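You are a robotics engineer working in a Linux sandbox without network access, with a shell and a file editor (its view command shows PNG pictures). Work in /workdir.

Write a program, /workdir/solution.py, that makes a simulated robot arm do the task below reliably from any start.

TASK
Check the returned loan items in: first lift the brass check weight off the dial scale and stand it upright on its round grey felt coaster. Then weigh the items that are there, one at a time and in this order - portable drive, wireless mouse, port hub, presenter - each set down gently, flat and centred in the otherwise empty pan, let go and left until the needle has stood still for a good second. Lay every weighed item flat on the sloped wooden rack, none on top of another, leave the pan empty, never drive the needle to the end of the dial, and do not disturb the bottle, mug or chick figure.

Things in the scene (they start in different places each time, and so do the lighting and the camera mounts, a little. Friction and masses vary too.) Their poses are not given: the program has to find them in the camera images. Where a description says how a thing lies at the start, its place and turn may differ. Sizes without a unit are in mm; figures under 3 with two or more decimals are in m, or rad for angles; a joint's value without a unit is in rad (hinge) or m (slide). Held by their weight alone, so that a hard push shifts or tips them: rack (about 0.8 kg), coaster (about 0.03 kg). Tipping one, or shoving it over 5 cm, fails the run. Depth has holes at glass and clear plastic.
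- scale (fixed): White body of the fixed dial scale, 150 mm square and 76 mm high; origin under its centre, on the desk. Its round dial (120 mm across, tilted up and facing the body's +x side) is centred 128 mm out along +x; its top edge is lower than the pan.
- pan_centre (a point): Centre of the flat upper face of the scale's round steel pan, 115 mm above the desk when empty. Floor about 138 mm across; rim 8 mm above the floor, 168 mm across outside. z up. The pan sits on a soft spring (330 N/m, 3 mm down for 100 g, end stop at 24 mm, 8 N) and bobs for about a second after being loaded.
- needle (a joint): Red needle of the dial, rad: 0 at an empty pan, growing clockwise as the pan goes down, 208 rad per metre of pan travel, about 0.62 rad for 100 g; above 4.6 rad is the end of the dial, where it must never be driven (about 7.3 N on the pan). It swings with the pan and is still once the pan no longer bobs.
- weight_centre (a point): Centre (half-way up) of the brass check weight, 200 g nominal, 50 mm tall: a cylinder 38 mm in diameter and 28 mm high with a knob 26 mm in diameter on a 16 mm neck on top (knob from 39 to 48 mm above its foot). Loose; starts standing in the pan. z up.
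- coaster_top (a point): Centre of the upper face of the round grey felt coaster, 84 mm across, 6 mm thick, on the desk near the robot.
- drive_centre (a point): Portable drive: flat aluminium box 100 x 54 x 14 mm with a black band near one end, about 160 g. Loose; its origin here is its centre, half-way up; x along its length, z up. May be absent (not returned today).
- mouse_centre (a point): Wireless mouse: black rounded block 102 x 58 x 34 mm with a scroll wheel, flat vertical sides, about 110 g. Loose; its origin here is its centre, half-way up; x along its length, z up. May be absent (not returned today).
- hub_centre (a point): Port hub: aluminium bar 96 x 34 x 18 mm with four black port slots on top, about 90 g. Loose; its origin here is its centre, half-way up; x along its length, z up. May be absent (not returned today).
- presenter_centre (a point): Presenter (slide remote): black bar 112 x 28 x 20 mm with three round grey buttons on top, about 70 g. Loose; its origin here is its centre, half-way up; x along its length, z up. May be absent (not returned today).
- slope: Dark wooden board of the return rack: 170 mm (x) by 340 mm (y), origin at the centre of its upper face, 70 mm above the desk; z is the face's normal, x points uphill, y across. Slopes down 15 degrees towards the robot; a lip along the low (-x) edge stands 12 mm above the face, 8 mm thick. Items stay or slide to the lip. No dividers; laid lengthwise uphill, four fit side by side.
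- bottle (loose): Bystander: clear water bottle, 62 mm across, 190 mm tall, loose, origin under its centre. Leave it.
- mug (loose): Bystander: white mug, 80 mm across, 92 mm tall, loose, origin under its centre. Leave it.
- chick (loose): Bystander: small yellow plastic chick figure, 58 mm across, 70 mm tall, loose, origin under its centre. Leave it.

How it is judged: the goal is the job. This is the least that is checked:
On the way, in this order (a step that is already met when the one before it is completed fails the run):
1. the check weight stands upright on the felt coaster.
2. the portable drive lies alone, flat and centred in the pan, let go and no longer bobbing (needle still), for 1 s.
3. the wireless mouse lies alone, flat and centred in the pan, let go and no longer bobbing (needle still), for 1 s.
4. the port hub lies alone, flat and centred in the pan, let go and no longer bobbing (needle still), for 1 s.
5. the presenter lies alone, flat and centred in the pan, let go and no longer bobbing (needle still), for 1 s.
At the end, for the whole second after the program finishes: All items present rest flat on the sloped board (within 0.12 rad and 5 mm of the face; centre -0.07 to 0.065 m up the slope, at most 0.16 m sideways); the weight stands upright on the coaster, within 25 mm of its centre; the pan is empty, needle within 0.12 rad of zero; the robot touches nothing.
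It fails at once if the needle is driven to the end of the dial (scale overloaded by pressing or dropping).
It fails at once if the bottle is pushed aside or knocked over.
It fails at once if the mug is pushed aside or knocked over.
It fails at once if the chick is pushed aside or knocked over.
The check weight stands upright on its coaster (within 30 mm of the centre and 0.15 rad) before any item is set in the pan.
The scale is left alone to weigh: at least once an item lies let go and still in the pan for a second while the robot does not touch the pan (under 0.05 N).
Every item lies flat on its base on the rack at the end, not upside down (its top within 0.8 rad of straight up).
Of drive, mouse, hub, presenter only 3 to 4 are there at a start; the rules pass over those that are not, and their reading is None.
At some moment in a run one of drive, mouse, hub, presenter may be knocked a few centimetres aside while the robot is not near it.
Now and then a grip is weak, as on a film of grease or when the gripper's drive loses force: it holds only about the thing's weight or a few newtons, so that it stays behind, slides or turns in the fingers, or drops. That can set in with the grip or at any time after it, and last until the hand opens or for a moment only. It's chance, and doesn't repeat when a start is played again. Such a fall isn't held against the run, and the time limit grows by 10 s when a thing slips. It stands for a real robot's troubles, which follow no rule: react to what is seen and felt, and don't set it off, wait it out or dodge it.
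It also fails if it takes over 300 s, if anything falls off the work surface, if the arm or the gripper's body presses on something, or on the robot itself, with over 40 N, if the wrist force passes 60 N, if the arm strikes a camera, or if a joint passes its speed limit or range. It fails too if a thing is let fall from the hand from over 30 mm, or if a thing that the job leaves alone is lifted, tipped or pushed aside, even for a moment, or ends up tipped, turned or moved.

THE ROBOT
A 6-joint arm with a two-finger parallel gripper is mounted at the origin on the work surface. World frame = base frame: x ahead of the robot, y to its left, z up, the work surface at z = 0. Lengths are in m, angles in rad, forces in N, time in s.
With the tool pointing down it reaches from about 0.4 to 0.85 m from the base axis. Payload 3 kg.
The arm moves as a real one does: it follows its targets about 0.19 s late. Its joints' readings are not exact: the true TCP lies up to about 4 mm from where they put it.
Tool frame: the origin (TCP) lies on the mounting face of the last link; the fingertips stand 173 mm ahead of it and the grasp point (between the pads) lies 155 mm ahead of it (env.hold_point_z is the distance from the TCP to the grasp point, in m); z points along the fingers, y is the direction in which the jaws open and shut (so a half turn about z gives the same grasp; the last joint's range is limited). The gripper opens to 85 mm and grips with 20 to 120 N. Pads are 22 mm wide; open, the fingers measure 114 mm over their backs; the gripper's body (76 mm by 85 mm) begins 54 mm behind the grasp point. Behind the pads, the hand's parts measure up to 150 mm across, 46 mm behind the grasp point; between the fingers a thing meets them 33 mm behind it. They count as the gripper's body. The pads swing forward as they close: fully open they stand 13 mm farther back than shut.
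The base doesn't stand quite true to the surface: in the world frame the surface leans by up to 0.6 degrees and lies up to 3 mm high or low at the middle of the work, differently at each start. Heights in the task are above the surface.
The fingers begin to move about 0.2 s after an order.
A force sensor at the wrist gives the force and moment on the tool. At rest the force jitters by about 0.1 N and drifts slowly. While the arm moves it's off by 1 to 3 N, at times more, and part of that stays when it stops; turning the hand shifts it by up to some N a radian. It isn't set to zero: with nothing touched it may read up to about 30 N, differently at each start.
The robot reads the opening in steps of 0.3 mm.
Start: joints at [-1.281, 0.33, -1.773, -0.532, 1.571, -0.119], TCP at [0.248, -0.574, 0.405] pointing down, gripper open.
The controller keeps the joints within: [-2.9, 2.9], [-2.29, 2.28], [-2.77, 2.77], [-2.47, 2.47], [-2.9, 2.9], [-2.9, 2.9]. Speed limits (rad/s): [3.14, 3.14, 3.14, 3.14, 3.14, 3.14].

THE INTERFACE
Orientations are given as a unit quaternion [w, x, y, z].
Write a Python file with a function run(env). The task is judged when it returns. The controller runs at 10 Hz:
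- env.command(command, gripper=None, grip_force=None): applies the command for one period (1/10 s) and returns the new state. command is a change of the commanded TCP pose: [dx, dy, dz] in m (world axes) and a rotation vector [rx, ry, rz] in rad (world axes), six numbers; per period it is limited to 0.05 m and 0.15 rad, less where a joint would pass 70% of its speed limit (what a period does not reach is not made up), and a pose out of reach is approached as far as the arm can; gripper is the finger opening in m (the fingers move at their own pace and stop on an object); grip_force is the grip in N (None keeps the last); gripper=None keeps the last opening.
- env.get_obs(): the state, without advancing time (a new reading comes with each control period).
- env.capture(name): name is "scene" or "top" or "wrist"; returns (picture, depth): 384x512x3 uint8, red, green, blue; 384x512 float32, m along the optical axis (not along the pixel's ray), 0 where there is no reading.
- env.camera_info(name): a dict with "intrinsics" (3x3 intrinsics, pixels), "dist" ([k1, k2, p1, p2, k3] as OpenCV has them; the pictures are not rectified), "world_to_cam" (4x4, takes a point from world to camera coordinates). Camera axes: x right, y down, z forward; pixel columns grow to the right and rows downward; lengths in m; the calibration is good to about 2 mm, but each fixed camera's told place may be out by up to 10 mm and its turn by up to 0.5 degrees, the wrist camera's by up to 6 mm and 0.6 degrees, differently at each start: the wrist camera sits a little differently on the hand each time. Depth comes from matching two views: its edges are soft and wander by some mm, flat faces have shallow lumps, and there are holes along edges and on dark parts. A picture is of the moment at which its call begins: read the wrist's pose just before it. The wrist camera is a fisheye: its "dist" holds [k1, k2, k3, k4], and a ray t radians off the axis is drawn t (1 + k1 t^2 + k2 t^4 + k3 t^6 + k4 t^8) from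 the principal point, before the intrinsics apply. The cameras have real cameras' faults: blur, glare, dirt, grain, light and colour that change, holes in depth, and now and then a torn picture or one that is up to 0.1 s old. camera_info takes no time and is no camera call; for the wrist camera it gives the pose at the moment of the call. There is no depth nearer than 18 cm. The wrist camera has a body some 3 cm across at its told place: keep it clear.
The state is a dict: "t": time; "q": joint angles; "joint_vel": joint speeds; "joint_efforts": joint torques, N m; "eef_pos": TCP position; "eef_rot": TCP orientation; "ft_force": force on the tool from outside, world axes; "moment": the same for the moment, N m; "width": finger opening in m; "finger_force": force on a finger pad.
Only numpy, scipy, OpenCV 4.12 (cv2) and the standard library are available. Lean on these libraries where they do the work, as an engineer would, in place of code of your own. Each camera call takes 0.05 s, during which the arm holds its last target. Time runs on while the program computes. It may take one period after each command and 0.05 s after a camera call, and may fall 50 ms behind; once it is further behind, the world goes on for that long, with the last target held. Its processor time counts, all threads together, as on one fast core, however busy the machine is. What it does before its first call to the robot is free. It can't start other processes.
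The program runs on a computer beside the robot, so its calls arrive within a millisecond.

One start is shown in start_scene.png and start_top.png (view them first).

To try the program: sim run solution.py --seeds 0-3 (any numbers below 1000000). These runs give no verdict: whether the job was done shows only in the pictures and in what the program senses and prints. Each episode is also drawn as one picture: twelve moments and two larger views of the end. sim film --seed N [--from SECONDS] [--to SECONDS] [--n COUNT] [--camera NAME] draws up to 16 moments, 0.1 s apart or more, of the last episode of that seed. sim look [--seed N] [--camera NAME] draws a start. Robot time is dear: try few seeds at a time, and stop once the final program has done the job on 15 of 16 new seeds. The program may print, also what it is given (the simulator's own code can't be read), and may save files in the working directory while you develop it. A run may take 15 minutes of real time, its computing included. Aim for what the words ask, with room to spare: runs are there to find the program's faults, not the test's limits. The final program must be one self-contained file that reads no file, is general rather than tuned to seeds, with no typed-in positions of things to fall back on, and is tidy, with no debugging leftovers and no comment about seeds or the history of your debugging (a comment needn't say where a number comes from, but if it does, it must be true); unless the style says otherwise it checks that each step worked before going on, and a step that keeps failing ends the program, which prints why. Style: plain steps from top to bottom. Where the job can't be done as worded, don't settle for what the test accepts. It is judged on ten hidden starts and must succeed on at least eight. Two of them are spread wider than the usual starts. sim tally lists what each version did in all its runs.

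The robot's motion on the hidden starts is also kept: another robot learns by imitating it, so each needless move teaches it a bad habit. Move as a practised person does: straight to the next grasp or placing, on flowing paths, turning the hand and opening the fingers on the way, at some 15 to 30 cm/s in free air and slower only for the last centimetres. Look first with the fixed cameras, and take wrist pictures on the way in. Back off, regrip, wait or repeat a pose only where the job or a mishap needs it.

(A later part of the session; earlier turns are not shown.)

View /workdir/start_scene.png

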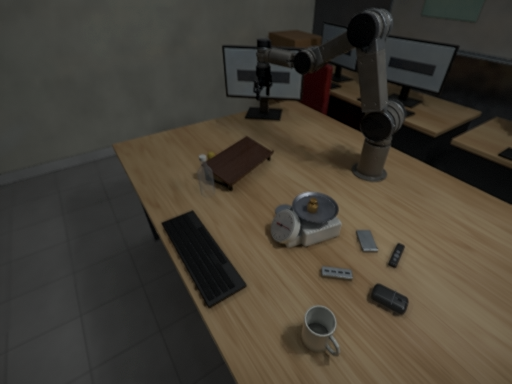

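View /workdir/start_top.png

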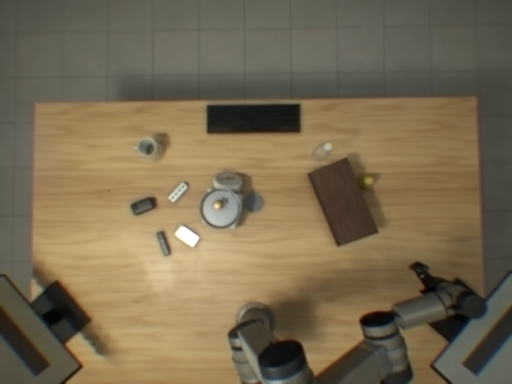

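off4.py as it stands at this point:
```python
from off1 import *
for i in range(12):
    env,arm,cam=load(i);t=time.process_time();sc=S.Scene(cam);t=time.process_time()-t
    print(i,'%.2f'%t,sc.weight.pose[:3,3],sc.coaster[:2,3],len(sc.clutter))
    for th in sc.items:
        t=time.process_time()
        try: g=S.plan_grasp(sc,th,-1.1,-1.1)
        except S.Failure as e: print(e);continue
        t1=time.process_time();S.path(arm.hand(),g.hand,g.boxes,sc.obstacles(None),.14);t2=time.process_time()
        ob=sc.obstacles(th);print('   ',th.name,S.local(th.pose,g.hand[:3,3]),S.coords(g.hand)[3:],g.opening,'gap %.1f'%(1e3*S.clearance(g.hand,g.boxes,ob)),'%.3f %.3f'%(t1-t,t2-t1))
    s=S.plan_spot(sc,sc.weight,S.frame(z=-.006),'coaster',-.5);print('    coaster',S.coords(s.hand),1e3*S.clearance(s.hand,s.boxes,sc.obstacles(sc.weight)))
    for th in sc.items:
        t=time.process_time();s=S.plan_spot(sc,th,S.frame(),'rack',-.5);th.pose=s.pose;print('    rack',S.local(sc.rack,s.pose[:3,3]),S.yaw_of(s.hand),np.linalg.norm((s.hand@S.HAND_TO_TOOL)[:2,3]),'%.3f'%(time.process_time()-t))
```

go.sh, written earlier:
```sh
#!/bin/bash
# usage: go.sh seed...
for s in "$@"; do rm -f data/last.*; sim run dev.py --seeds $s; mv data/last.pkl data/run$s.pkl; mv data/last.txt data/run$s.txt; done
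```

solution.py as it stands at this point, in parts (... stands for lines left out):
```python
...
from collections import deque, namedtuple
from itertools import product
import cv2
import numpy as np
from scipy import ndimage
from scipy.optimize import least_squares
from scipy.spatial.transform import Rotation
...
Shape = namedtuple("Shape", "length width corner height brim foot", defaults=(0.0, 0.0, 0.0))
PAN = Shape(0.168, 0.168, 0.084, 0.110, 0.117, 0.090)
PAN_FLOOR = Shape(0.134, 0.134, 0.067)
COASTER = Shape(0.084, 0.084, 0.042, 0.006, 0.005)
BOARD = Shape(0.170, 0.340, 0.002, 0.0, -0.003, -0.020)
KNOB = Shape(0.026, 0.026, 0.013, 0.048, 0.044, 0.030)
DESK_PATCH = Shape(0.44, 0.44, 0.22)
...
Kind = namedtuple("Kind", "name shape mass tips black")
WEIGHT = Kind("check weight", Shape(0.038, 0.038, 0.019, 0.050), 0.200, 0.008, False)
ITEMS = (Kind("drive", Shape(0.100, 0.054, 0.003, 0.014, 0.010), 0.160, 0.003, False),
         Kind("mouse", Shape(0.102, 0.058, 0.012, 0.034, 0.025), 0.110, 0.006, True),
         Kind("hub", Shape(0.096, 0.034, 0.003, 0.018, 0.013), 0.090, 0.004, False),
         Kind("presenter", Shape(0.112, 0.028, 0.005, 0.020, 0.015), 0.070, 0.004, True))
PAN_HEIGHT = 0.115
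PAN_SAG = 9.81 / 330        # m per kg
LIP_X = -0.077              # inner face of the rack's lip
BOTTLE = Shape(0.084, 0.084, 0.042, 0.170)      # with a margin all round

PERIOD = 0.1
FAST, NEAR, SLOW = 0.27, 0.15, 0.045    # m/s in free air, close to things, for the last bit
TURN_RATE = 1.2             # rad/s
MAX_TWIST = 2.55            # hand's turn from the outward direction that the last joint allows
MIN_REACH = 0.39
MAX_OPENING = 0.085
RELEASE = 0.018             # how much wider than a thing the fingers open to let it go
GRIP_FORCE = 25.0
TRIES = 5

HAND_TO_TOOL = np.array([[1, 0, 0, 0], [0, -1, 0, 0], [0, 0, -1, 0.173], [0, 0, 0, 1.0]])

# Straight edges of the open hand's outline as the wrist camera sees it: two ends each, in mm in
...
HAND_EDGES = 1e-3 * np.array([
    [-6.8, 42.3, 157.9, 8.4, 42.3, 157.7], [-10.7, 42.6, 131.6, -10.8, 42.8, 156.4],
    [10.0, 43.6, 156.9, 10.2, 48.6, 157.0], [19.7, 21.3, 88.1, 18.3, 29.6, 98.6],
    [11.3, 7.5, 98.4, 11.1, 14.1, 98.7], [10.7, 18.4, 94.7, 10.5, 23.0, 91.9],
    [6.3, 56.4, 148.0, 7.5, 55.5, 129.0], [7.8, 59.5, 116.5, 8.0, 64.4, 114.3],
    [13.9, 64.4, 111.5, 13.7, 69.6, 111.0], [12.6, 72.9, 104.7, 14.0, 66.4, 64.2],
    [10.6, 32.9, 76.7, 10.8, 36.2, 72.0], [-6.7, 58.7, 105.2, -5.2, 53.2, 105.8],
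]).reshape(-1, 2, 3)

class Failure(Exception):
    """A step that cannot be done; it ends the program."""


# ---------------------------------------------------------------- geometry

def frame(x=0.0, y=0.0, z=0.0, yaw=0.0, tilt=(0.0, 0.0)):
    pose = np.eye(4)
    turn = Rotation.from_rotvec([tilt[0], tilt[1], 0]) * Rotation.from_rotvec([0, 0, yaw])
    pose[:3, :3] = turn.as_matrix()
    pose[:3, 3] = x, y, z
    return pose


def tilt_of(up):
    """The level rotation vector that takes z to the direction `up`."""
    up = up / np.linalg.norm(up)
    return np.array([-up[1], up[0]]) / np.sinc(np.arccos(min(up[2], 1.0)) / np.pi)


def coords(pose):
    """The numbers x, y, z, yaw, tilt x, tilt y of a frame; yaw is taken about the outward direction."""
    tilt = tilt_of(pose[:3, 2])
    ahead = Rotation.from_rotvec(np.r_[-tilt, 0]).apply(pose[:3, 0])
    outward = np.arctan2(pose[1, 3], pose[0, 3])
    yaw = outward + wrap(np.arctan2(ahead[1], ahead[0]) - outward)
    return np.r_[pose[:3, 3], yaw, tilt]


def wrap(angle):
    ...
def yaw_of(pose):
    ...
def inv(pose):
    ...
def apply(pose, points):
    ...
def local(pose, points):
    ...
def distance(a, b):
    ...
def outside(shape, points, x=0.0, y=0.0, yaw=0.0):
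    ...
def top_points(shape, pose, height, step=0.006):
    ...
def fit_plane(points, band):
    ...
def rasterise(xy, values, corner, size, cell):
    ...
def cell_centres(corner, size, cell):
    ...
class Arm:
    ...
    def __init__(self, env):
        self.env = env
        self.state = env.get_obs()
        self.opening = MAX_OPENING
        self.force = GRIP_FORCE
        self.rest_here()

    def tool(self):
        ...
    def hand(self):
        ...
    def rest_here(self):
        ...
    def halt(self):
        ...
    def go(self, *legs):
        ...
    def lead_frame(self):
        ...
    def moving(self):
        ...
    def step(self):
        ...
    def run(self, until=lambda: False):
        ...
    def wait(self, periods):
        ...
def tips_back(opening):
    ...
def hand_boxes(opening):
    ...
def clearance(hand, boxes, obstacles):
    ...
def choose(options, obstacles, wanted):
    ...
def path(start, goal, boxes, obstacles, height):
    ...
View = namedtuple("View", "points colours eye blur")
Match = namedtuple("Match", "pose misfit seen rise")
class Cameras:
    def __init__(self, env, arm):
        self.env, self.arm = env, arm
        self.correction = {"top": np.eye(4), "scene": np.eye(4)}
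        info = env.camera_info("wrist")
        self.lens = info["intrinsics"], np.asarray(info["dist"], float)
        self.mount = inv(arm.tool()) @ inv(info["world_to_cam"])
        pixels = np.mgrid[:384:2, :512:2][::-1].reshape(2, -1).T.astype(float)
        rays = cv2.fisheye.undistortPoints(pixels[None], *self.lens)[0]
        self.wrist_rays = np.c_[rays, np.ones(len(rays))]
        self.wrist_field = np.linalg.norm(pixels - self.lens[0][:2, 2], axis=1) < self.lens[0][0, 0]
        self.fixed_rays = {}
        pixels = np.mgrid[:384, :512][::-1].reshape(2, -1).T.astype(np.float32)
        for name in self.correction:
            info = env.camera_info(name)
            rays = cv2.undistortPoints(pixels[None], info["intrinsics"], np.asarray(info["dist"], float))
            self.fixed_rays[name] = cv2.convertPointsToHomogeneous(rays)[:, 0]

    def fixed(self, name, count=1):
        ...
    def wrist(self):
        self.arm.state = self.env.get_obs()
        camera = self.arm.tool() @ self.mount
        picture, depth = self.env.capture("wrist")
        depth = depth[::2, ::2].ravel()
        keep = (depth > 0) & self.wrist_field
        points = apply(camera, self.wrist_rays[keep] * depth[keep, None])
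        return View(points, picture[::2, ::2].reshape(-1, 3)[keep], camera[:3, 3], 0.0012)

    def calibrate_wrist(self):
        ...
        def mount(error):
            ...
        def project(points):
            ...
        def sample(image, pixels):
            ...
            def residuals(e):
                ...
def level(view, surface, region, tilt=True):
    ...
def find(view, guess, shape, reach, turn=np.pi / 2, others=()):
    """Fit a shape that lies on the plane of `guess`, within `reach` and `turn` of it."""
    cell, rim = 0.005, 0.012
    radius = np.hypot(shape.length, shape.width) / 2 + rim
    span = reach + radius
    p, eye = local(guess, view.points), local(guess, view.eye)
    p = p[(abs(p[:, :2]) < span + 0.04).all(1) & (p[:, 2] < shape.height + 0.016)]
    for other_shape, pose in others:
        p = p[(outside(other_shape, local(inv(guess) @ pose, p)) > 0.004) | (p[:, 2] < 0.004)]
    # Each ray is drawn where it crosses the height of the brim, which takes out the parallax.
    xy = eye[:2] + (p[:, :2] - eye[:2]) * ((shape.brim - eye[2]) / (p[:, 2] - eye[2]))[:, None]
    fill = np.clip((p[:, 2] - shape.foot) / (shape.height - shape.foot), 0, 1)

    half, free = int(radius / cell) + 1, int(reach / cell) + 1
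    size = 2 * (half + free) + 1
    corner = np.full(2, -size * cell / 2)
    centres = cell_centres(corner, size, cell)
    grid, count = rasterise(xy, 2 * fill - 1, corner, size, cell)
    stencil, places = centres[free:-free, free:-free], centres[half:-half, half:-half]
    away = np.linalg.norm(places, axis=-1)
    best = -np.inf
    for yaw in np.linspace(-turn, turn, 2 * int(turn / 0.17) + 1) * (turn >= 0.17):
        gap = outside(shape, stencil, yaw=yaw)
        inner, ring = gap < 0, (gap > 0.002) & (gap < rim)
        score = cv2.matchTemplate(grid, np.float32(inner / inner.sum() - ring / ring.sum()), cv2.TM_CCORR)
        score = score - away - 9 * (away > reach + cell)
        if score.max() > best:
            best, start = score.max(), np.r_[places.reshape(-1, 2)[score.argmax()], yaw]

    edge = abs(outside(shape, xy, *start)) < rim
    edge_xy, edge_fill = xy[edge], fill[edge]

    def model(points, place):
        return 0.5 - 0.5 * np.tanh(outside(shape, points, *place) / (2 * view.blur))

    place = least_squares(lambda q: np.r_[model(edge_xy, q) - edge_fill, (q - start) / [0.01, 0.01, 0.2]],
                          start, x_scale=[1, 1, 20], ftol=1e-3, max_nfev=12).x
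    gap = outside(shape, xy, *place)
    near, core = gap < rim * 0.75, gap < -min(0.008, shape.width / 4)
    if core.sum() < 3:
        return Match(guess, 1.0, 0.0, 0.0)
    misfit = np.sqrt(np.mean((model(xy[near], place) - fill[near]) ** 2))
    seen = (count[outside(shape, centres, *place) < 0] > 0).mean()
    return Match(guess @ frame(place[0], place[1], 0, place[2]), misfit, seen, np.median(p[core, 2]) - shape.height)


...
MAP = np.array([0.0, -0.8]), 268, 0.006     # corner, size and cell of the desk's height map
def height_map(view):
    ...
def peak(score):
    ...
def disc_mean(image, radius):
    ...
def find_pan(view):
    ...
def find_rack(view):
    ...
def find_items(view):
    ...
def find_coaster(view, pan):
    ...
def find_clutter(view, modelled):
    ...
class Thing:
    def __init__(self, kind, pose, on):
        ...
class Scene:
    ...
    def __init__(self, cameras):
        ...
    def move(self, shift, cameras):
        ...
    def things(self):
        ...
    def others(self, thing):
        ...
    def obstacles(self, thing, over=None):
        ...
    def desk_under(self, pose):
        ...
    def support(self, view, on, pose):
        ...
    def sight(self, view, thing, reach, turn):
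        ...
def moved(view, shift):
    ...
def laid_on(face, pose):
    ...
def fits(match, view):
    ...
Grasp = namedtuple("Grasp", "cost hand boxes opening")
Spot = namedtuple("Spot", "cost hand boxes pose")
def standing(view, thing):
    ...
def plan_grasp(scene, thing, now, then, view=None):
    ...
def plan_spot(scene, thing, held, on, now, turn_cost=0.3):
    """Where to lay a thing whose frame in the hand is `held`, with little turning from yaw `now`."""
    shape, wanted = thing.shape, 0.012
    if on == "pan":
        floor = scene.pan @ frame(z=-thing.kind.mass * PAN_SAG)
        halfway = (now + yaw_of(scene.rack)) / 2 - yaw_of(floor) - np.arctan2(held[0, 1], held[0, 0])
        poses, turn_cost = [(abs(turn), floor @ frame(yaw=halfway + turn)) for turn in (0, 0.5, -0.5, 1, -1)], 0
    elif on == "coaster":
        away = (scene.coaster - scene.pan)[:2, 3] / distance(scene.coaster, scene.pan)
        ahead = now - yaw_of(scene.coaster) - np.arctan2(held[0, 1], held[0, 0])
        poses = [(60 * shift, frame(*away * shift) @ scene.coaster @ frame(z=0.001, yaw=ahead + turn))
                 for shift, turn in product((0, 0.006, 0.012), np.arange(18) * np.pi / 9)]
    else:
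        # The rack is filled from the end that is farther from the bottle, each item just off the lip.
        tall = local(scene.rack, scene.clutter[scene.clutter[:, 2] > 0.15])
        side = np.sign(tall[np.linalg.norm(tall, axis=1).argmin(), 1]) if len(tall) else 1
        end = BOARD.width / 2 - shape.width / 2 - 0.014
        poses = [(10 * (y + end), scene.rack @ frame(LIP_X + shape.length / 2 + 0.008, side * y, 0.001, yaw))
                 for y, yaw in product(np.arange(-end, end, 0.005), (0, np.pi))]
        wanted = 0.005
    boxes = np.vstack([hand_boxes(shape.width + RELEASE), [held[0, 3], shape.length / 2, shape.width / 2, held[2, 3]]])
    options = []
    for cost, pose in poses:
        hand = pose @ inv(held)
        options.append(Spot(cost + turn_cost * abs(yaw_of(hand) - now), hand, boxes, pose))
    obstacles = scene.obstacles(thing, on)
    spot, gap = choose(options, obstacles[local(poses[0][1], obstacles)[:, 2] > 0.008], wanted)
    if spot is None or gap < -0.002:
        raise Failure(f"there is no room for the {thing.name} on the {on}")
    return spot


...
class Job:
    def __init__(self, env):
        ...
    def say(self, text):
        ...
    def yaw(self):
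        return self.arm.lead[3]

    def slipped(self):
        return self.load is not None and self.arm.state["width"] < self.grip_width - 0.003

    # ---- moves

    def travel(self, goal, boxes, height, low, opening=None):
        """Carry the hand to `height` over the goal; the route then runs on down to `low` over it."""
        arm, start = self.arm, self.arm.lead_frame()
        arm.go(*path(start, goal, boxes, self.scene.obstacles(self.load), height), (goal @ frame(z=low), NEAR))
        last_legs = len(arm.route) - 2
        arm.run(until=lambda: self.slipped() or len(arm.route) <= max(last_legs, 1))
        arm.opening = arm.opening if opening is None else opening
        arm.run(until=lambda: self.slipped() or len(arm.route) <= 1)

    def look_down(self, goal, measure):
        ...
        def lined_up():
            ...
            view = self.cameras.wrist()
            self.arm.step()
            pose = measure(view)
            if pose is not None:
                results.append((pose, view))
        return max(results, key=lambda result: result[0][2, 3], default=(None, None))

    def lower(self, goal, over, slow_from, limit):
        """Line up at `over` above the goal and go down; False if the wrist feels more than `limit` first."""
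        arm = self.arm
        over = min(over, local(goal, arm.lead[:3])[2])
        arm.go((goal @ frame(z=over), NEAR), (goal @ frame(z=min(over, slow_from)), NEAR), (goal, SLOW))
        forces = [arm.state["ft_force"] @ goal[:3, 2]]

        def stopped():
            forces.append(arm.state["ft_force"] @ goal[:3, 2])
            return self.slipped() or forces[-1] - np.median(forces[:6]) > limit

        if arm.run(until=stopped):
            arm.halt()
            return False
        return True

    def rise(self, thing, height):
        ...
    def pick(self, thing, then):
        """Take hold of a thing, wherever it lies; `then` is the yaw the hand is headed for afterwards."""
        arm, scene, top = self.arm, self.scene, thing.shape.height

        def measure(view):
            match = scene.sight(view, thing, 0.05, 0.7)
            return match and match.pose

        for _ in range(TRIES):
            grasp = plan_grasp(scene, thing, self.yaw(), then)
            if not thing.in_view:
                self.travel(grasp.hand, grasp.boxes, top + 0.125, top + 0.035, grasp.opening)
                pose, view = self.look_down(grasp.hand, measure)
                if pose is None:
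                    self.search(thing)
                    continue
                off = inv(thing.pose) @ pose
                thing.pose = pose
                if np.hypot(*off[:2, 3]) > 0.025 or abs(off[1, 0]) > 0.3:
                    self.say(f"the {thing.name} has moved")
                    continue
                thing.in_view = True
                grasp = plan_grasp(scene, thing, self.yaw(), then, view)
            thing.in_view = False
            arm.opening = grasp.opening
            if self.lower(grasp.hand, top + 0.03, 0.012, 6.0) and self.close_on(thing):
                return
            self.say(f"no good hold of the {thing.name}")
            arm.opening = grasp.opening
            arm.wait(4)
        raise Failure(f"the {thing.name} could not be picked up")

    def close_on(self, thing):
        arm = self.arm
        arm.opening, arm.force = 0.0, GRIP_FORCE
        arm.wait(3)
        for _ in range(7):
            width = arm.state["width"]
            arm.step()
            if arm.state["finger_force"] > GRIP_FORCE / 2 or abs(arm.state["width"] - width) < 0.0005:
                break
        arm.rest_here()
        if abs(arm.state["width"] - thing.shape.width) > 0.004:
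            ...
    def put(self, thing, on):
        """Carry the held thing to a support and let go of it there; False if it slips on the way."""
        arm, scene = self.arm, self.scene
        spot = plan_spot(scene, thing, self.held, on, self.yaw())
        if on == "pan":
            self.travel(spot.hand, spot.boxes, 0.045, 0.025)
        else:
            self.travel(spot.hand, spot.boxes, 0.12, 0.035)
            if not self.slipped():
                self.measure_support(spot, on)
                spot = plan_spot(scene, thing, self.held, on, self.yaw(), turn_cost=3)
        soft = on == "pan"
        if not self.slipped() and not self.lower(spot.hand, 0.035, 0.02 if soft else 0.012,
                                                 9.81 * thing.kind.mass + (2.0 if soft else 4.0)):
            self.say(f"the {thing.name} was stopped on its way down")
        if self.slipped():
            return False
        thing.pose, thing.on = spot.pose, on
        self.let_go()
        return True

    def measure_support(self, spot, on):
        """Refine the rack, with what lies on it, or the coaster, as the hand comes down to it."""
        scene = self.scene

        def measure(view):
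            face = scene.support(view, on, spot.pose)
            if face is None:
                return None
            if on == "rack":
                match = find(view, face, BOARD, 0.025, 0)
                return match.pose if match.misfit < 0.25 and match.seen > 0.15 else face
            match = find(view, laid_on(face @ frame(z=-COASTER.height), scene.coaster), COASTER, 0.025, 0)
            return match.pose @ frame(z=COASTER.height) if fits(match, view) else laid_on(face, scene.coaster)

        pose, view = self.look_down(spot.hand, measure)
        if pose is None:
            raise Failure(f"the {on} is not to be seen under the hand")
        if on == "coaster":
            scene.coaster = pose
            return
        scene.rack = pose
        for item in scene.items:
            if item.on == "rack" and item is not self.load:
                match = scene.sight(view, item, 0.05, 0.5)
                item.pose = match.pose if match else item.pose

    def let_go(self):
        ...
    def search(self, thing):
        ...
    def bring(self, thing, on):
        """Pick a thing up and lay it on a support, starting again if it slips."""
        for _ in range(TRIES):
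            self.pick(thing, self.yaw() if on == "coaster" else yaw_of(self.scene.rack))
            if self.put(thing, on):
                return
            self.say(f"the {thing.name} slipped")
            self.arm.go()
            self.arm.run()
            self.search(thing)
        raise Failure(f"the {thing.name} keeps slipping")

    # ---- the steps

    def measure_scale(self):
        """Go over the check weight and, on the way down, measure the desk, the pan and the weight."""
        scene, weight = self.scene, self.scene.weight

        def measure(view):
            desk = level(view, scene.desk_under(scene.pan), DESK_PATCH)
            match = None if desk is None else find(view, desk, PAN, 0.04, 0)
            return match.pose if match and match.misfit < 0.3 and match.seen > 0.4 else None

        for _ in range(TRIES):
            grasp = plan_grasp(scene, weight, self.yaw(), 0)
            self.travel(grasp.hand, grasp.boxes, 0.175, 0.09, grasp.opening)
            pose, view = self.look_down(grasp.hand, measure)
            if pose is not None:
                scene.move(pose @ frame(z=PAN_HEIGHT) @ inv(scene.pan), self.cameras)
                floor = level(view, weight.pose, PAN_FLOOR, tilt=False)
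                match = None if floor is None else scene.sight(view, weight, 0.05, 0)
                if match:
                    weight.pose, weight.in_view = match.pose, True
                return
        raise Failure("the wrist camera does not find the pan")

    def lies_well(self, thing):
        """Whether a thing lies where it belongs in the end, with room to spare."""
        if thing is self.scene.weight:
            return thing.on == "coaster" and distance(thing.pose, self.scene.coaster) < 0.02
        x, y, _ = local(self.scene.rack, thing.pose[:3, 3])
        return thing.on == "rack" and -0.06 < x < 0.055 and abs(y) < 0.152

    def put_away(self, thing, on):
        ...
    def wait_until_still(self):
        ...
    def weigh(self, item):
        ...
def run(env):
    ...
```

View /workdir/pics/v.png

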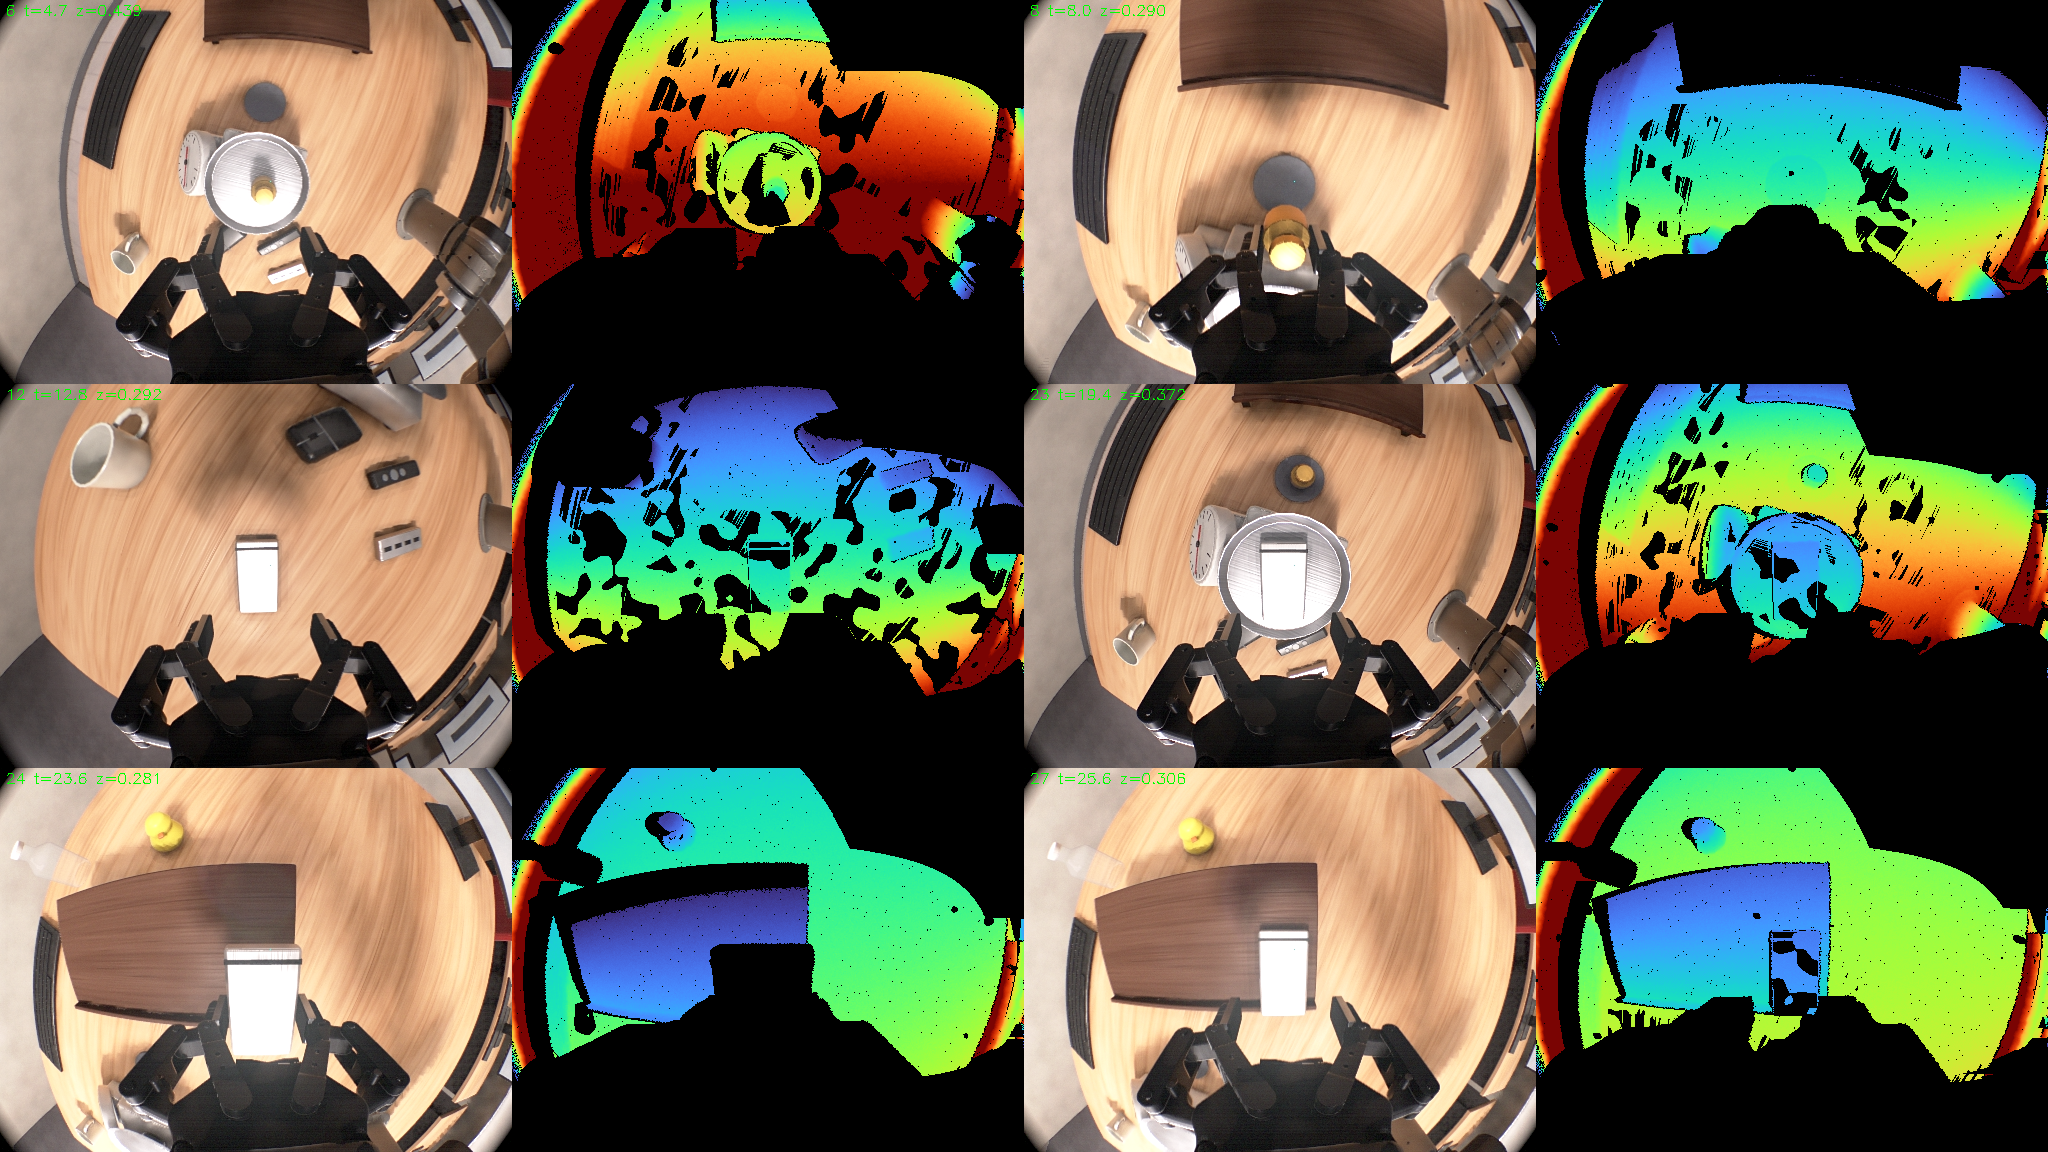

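```bash
cd /workdir; cat > fk2.py <<'E'
import pickle,numpy as np
from scipy.spatial.transform import Rotation as R
np.set_printoptions(precision=4,suppress=True,linewidth=200)
log=pickle.load(open('data/run0.pkl','rb'))[0]+pickle.load(open('data/p1.pkl','rb'))[0]
q=np.array([l['q'] for l in log]);p=np.array([l['eef_pos'] for l in log]);z=R.from_quat([l['eef_rot'] for l in log],scalar_first=True).as_matrix()[:,:,2]
e=np.c_[np.cos(q[:,0]),np.sin(q[:,0]),0*q[:,0]];t=np.c_[-e[:,1],e[:,0],e[:,2]];u=np.tile([0,0,1.],(len(q),1))
d=lambda a:e*np.sin(a)[:,None]+u*np.cos(a)[:,None]
a=q[:,1];b=a-q[:,2];c=b+q[:,3]
A=np.stack([u,e,t,d(a),d(b),d(c),z],-1).reshape(-1,7);x=np.linalg.lstsq(A,p.ravel(),rcond=None)[0];print(x,(A@x-p.ravel()).std())
E
python3 fk2.py
```

```text
[0.2755 0.     0.0742 0.3619 0.3148 0.232  0.0535] 1.7665834967788824e-16
```

```bash
cd /workdir; python3 - <<'E'
s=open('solution.py').read()
def rep(a,b,n=1):
    global s
    assert s.count(a)>=1,a
    s=s.replace(a,b)
def between(a,b,new):
    global s
    i=s.index(a);j=s.index(b,i);s=s[:i]+new+s[j:]
between("def frame(","def tilt_of",'''def frame(x=0.0, y=0.0, z=0.0, yaw=0.0, tilt=(0.0, 0.0)):
    """A frame at x, y, z, turned by `yaw` and then tilted by a level rotation vector."""
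    c, s = np.cos(yaw), np.sin(yaw)
    pose = np.array([[c, -s, 0, x], [s, c, 0, y], [0, 0, 1, z], [0, 0, 0, 1]])
    pose[:3, :3] = cv2.Rodrigues(np.array([tilt[0], tilt[1], 0.0]))[0] @ pose[:3, :3]
    return pose


''')
rep("Rotation.from_rotvec(np.r_[-tilt, 0]).apply(pose[:3, 0])","pose[:3, 0] @ frame(tilt=tilt)[:3, :3]")
rep("np.r_[pose[:3, 3], yaw, tilt]","np.array([*pose[:3, 3], yaw, *tilt])")
rep('''        self.arm.state = self.env.get_obs()
        camera = self.arm.tool() @ self.mount
''','''        camera = inv(self.env.camera_info("wrist")["world_to_cam"]) @ inv(self.told_mount) @ self.mount
''')
rep('''        self.env, self.arm = env, arm
''','''        self.env = env
''')
rep('''self.mount = inv(arm.tool()) @''','''self.mount = self.told_mount = inv(arm.tool()) @''')
rep('''    grid, count = rasterise(xy, 2 * fill - 1, corner, size, cell)
''','''    filled, count = rasterise(xy, fill, corner, size, cell)
    signed = np.float32(2 * filled - (count > 0))
''')
rep('''        score = cv2.matchTemplate(grid, np.float32(inner / inner.sum() - ring / ring.sum()), cv2.TM_CCORR)
        score = score - away - 9 * (away > reach + cell)
''','''        score = (cv2.matchTemplate(signed, np.float32(inner / inner.sum()), cv2.TM_CCORR)
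                 - cv2.matchTemplate(filled, np.float32(ring / ring.sum()), cv2.TM_CCORR)
                 - 0.5 * away - 9 * (away > reach + cell))
''')
between('''        end = BOARD.width / 2 - shape''','''    boxes = np.vstack([hand_boxes(shape.width''','''        end = BOARD.width / 2 - shape.width / 2 - 0.012
        taken = local(scene.rack, obstacles)
        taken = side * taken[(outside(BOARD, taken) < 0) & (taken[:, 2] > 0.008), 1]
        free = [y for y in np.arange(-end, end, 0.003) if (abs(taken - y) > shape.width / 2 + 0.02).all()]
        poses = [(20 * (y + end + up / 4), scene.rack @ frame(LIP_X + shape.length / 2 + 0.009 + up, side * y, 0.001, yaw))
                 for y, up, yaw in product(free[:25] + free[25::4], (0, 0.02, 0.04), (0, np.pi))]
        wanted = 0.004
''')
rep('''    shape, wanted = thing.shape, 0.012
''','''    shape, wanted = thing.shape, 0.012
    obstacles = scene.obstacles(thing, on)
''')
rep('''    obstacles = scene.obstacles(thing, on)
    spot, gap = choose(options, obstacles[local(poses[0][1], obstacles)[:, 2] > 0.008], wanted)''','''    spot, gap = choose(options, obstacles[local(getattr(scene, on), obstacles)[:, 2] > 0.008], wanted)''')
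rep("RELEASE = 0.018","RELEASE = 0.014")
between("    def travel(","    def lower(",'''    def set_off(self, goal, boxes, height, low):
        """Lay a route to `height` over the goal, which then runs on down to `low` over it."""
        legs = path(self.arm.lead_frame(), goal, boxes, self.scene.obstacles(self.load), height)
        self.arm.go(*legs, (goal @ frame(z=low), NEAR))

    def arrived(self):
        """Whether the route has reached its last leg, straight down, or a slip cuts it short."""
        return len(self.arm.route) <= 1 or self.slipped()

    def look_down(self, measure):
        """Follow the route; as the hand starts down, give what `measure` makes of a wrist view, and that view.

        Two pictures are taken. A late one shows things too low, so the one that puts them higher counts.
        """
        self.arm.run(until=self.arrived)
        self.arm.wait(4)
        results = []
        for _ in range(2):
            view = self.cameras.wrist()
            self.arm.step()
            pose = measure(view)
            if pose is not None:
                results.append((pose, view))
        return max(results, key=lambda result: result[0][2, 3], default=(None, None))

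''')
rep('''                self.travel(grasp.hand, grasp.boxes, top + 0.125, top + 0.035, grasp.opening)
                pose, view = self.look_down(grasp.hand, measure)
''','''                self.set_off(grasp.hand, grasp.boxes, top + 0.12, top + 0.035)
                arm.wait(4)
                arm.opening = grasp.opening
                pose, view = self.look_down(measure)
''')
rep('''            self.travel(spot.hand, spot.boxes, 0.045, 0.025)
        else:
            self.travel(spot.hand, spot.boxes, 0.12, 0.035)
''','''            self.set_off(spot.hand, spot.boxes, 0.045, 0.025)
            arm.run(until=self.arrived)
        else:
            self.set_off(spot.hand, spot.boxes, 0.115, 0.03)
            arm.run(until=self.arrived)
''')
rep("self.look_down(spot.hand, measure)","self.look_down(measure)")
between("        for _ in range(TRIES):\n            grasp = plan_grasp(scene, weight","    def lies_well",'''        for _ in range(TRIES):
            grasp = plan_grasp(scene, weight, self.yaw(), 0)
            self.set_off(grasp.hand, grasp.boxes, 0.17, 0.085)
            rack = self.measure_rack_in_passing()
            self.arm.opening = grasp.opening
            pose, view = self.look_down(measure)
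            if pose is not None:
                scene.move(pose @ frame(z=PAN_HEIGHT) @ inv(scene.pan), self.cameras)
                scene.rack = scene.rack if rack is None else rack
                match = scene.sight(view, weight, 0.05, 0)
                if match:
                    weight.pose, weight.in_view = match.pose, True
                return
        raise Failure("the wrist camera does not find the pan")

    def measure_rack_in_passing(self):
        """The middle one of three fits of the rack, made as it comes into the wrist camera's view."""
        arm, rack, poses = self.arm, self.scene.rack, []
        arm.run(until=lambda: self.arrived() or local(arm.hand(), rack[:3, 3])[0] > 0.05)
        while len(poses) < 3 and not self.arrived():
            view = self.cameras.wrist()
            arm.step()
            face = self.scene.support(view, "rack", rack)
            match = None if face is None else find(view, face, BOARD, 0.04, 0)
            if match and match.misfit < 0.25 and match.seen > 0.6:
                poses.append(match.pose)
            arm.step()
        return min(poses, key=lambda a: sum(distance(a, b) for b in poses), default=None)

''')
open('solution.py','w').write(s)
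E
OMP_NUM_THREADS=1 OPENBLAS_NUM_THREADS=1 python3 off4.py | grep -v -e 'gap [0-9][0-9]*[0-9]\.' | cut -c1-110 && python3 mkdev.py; ./go.sh 0; cat data/run0.txt
```

```text
0 4.82 [0.4896 0.0778 0.1091] [ 0.543 -0.053] 2374
    coaster [ 0.543  -0.053   0.013  -1.1981 -0.      0.    ] 18.180737596882643
    rack [-0.018 -0.131  0.001] -1.173648523986858 0.5052233501812801 0.061
    rack [-0.017 -0.048  0.001] -1.1736485239868581 0.5582656293282459 0.043
    rack [-0.02   0.024  0.001] -1.173648523986858 0.6071896271030486 0.042
    rack [-0.012  0.081  0.001] -1.173648523986858 0.6553281356873506 0.033
1 3.34 [0.5659 0.1587 0.1091] [0.429 0.043] 2356
    coaster [ 0.429  0.043  0.013 -0.5   -0.     0.   ] 15.05466467430656
    rack [-0.017 -0.129  0.001] -1.0613612850738265 0.47024025563911 0.050
    rack [-0.02  -0.057  0.001] -1.0613612850738265 0.5053413179243639 0.039
    rack [-0.012  0.     0.001] -1.0613612850738265 0.5460799469691524 0.045
2 2.92 [ 0.5721 -0.0689  0.1091] [0.543 0.109] 2377
    coaster [ 0.543  0.109  0.013 -0.5   -0.     0.   ] 28.219054166917157
    rack [-0.017 -0.129  0.001] -1.1950405873012973 0.5755558533637373 0.062
    rack [-0.02  -0.057  0.001] -1.1950405873012977 0.6131637499146861 0.041
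    rack [-0.012  0.     0.001] -1.1950405873012973 0.654725792376562 0.043
3 2.28 [0.489  0.0275 0.1091] [ 0.549 -0.125] 2560
    coaster [ 0.549 -0.125  0.013 -0.5   -0.     0.   ] 13.018508677937625
    rack [-0.018 -0.131  0.001] -1.1683788412788454 0.5683905083657413 0.083
    rack [-0.017 -0.048  0.001] -1.1683788412788454 0.5997918915998935 0.058
    rack [-0.02   0.024  0.001] -1.1683788412788454 0.6314104417772786 0.049
    rack [-0.012  0.081  0.001] -1.1683788412788452 0.6691439218886354 0.039
4 2.20 [0.5879 0.105  0.1091] [0.411 0.085] 2259
    coaster [ 0.411  0.085  0.013 -0.5   -0.     0.   ] 11.999999999999996
    rack [ 0.022 -0.131  0.001] -1.1840420631610238 0.3956208455067927 0.043
    rack [-0.017 -0.048  0.001] -1.1840420631610238 0.4144579070116059 0.058
    rack [-0.02   0.024  0.001] -1.1840420631610236 0.4643477667286489 0.041
    rack [-0.012  0.081  0.001] -1.1840420631610236 0.5136287501803168 0.045
5 2.09 [0.5074 0.0093 0.1091] [0.441 0.151] 2406
    coaster [ 0.441  0.151  0.013 -0.5   -0.     0.   ] 12.312692513532463
    rack [-0.018 -0.131  0.001] -1.1914006914954616 0.5389771484311744 0.038
    rack [-0.017 -0.048  0.001] -1.1914006914954614 0.5862501844410302 0.036
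    rack [-0.02   0.024  0.001] -1.1914006914954616 0.6304888732457754 0.033
    rack [-0.012  0.081  0.001] -1.1914006914954616 0.6759005308862945 0.015
6 1.99 [ 0.5624 -0.0139  0.1091] [ 0.423 -0.089] 2461
    coaster [ 0.423  -0.089   0.013  -0.1509 -0.      0.    ] 11.999999999999996
    rack [-0.018 -0.131  0.001] -1.129198571467481 0.497028037077516 0.062
    rack [-0.017 -0.048  0.001] -1.129198571467481 0.5357890748083991 0.037
    rack [-0.02   0.024  0.001] -1.129198571467481 0.57405069131976 0.036
    rack [-0.012  0.081  0.001] -1.1291985714674813 0.6162151212864106 0.031
7 1.48 [ 0.5886 -0.0055  0.1091] [ 0.417 -0.047] 2323
    coaster [ 0.417 -0.047  0.013 -0.5   -0.     0.   ] 18.861623101611286
    rack [-0.018 -0.131  0.001] -1.041193981310727 0.5093881889709179 0.046
    rack [-0.017 -0.048  0.001] -1.0411939813107274 0.5383907954680849 0.038
    rack [-0.02   0.024  0.001] -1.041193981310727 0.5689598915629205 0.035
    rack [-0.012  0.081  0.001] -1.0411939813107272 0.6064206151658651 0.031
8 4.23 [ 0.5921 -0.032   0.1091] [0.411 0.079] 2455
    coaster [ 0.411  0.079  0.013 -0.5   -0.     0.   ] 26.850000761176215
    rack [-0.018 -0.131  0.001] -1.1886223304814338 0.47253994620101625 0.056
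    rack [-0.02  -0.06   0.001] -1.1886223304814338 0.492498901102481 0.054
    rack [-0.012 -0.003  0.001] -1.1886223304814336 0.5233267696500555 0.049
9 3.08 [ 0.5276 -0.1018  0.1091] [0.489 0.097] 2436
    coaster [ 0.489  0.097  0.013 -0.5   -0.     0.   ] 36.32889558880022
    rack [-0.017 -0.129  0.001] -1.0239117936233946 0.5707552209199724 0.041
    rack [-0.02  -0.057  0.001] -1.0239117936233946 0.5873723634178049 0.025
    rack [-0.012  0.     0.001] -1.0239117936233946 0.6154831475351666 0.024
10 1.92 [ 0.4827 -0.1375  0.1091] [0.513 0.061] 2358
    coaster [ 0.513  0.061  0.013 -0.5   -0.     0.   ] 18.35845064441751
    rack [-0.018 -0.131  0.001] -1.1660035376721807 0.5098352658983267 0.035
    rack [-0.017 -0.048  0.001] -1.1660035376721805 0.5449148341756419 0.030
    rack [-0.02   0.024  0.001] -1.1660035376721805 0.5801830937187116 0.028
    rack [-0.012  0.081  0.001] -1.1660035376721805 0.6204873749882824 0.027
11 1.99 [ 0.5178 -0.0853  0.1091] [0.489 0.043] 2361
    coaster [ 0.489   0.043   0.013  -1.1981 -0.      0.    ] 11.999999999999996
    rack [-0.018 -0.131  0.001] -1.1680205338400047 0.44127519730667625 0.058
    rack [-0.017 -0.048  0.001] -1.1680205338400047 0.45866093993425644 0.047
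    rack [-0.02   0.024  0.001] -1.1680205338400047 0.4814770937079721 0.042
    rack [-0.012  0.081  0.001] -1.1680205338400045 0.5147748626543321 0.029
seed 0: stopped at 69.76 s: the program stopped with an error, or used up its computing time (69.76 s, 1.46 s of it while the program computed)
  peaks (forces smoothed over 0.04 s; joint_speed as a share of its limit): {'wrist_N': 5.41, 'joint_speed': 0.32}
  printed:
    Traceback (most recent call last):
      File "/workdir/dev.py", line 1106, in run
        pickle.dump((LOG,PICS,EV),open('data/last.pkl','wb'));open('data/last.txt','w').write('\n'.join(EV)+'\n')
        ~~~~~~~~~~~^^^^^^^^^^^^^^^^^^^^^^^^^^^^^^^^^^^^^^^^^^
    OSError: [Errno 27] File too large
      0.0 s  found: drive, mouse, hub, presenter
     10.5 s  the check weight is on the coaster
     19.4 s  the drive is weighed
     25.4 s  the drive is on the rack
     34.8 s  the mouse is weighed
     40.8 s  the mouse is on the rack
     49.6 s  the hub is weighed
     55.3 s  the hub is on the rack
     64.0 s  the presenter is weighed
     69.6 s  the presenter is on the rack
     69.8 s  done
seed 0 drawn, picture: /workdir/pics/film_18_0.png
1 run
  0.0 ## found: drive, mouse, hub, presenter
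  0.0 choose Grasp cost 0.35 gap 1000.0 [ 0.489  0.078  0.115 -1.162 -0.     0.   ]
  4.8 pic6 find 168x168 d=[-13.4  -0.3  -0. ] mis 0.10 seen 0.68 rise -1.1 z 2.5
  5.1 pic7 find 168x168 d=[-13.1  -0.8  -0. ] mis 0.14 seen 0.67 rise -1.1 z 10.5
  5.1 pic7 find 26x26 d=[3.8 3.  0. ] mis 0.10 seen 1.00 rise 0.8 z 119.1
  5.1 choose Grasp cost 0.00 gap 1000.0 [ 0.48   0.079  0.126 -1.162  0.01   0.002]
  6.6 choose Spot cost 0.00 gap 16.7 [ 0.53  -0.054  0.023 -1.162  0.008  0.002]
  8.1 pic8 find 84x84 d=[ 1.  -3.1  0. ] mis 0.11 seen 0.90 rise -0.1 z 2.3
  8.3 pic9 find 84x84 d=[ 1.3 -3.2  0. ] mis 0.11 seen 0.80 rise -0.1 z 2.4
  8.3 choose Spot cost 0.00 gap 20.2 [ 0.531 -0.057  0.016 -1.162  0.009  0.   ]
  9.0 ## the check weight was stopped on its way down
  9.2 pic10 find 100x54 d=[ 1.4 -0.1 -0.9] mis 0.19 seen 0.92 rise -0.9 z 13.8
 10.2 pic11 find 26x26 d=[-0.4 -1.3  0. ] mis 0.08 seen 0.62 rise 1.3 z 8.3
 10.2 ## the check weight is on the coaster
 10.2 choose Grasp cost 0.09 gap 104.5 [ 0.469  0.458  0.013 -1.028  0.009  0.003]
 12.9 pic12 find 100x54 d=[0.8 0.5 0.9] mis 0.09 seen 0.78 rise 0.0 z 5.3
 13.1 pic13 find 100x54 d=[0.5 0.6 1.2] mis 0.09 seen 0.84 rise -0.1 z 5.4
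 13.1 choose Grasp cost 0.11 gap 98.4 [ 0.469  0.458  0.004 -1.008  0.007  0.004]
 14.4 choose Spot cost 0.00 gap 1000.0 [ 0.492  0.081  0.12  -1.088  0.01   0.003]
 19.4 pic23 find 100x54 d=[ 0.7 -0.1  0.2] mis 0.08 seen 0.75 rise 0.1 z 111.9
 19.4 ## the drive is weighed
 19.4 choose Grasp cost 0.03 gap 33.7 [ 0.492  0.081  0.111 -1.084  0.01   0.002]
 21.0 choose Spot cost 0.02 gap 1000.0 [ 0.436 -0.307  0.071 -1.169 -0.227 -0.096]
 23.7 pic24 find 170x340 d=[-15.8   8.2  -0.3] mis 0.05 seen 0.71 rise 0.0 z 66.1
 23.9 pic25 find 170x340 d=[-10.8   8.8  -1.1] mis 0.10 seen 0.56 rise -0.0 z 67.4
 23.9 choose Spot cost 0.06 gap 1000.0 [ 0.44  -0.293  0.061 -1.187 -0.226 -0.105]
 24.6 ## the drive was stopped on its way down
 24.8 pic26 find 102x58 d=[-1.6  0.6  0.5] mis 0.16 seen 0.96 rise 0.6 z 11.7
 25.6 pic27 find 100x54 d=[-1.9 -2.5  0.4] mis 0.15 seen 0.64 rise 5.3 z 60.4
mv: cannot stat 'data/last.txt': No such file or directory
```

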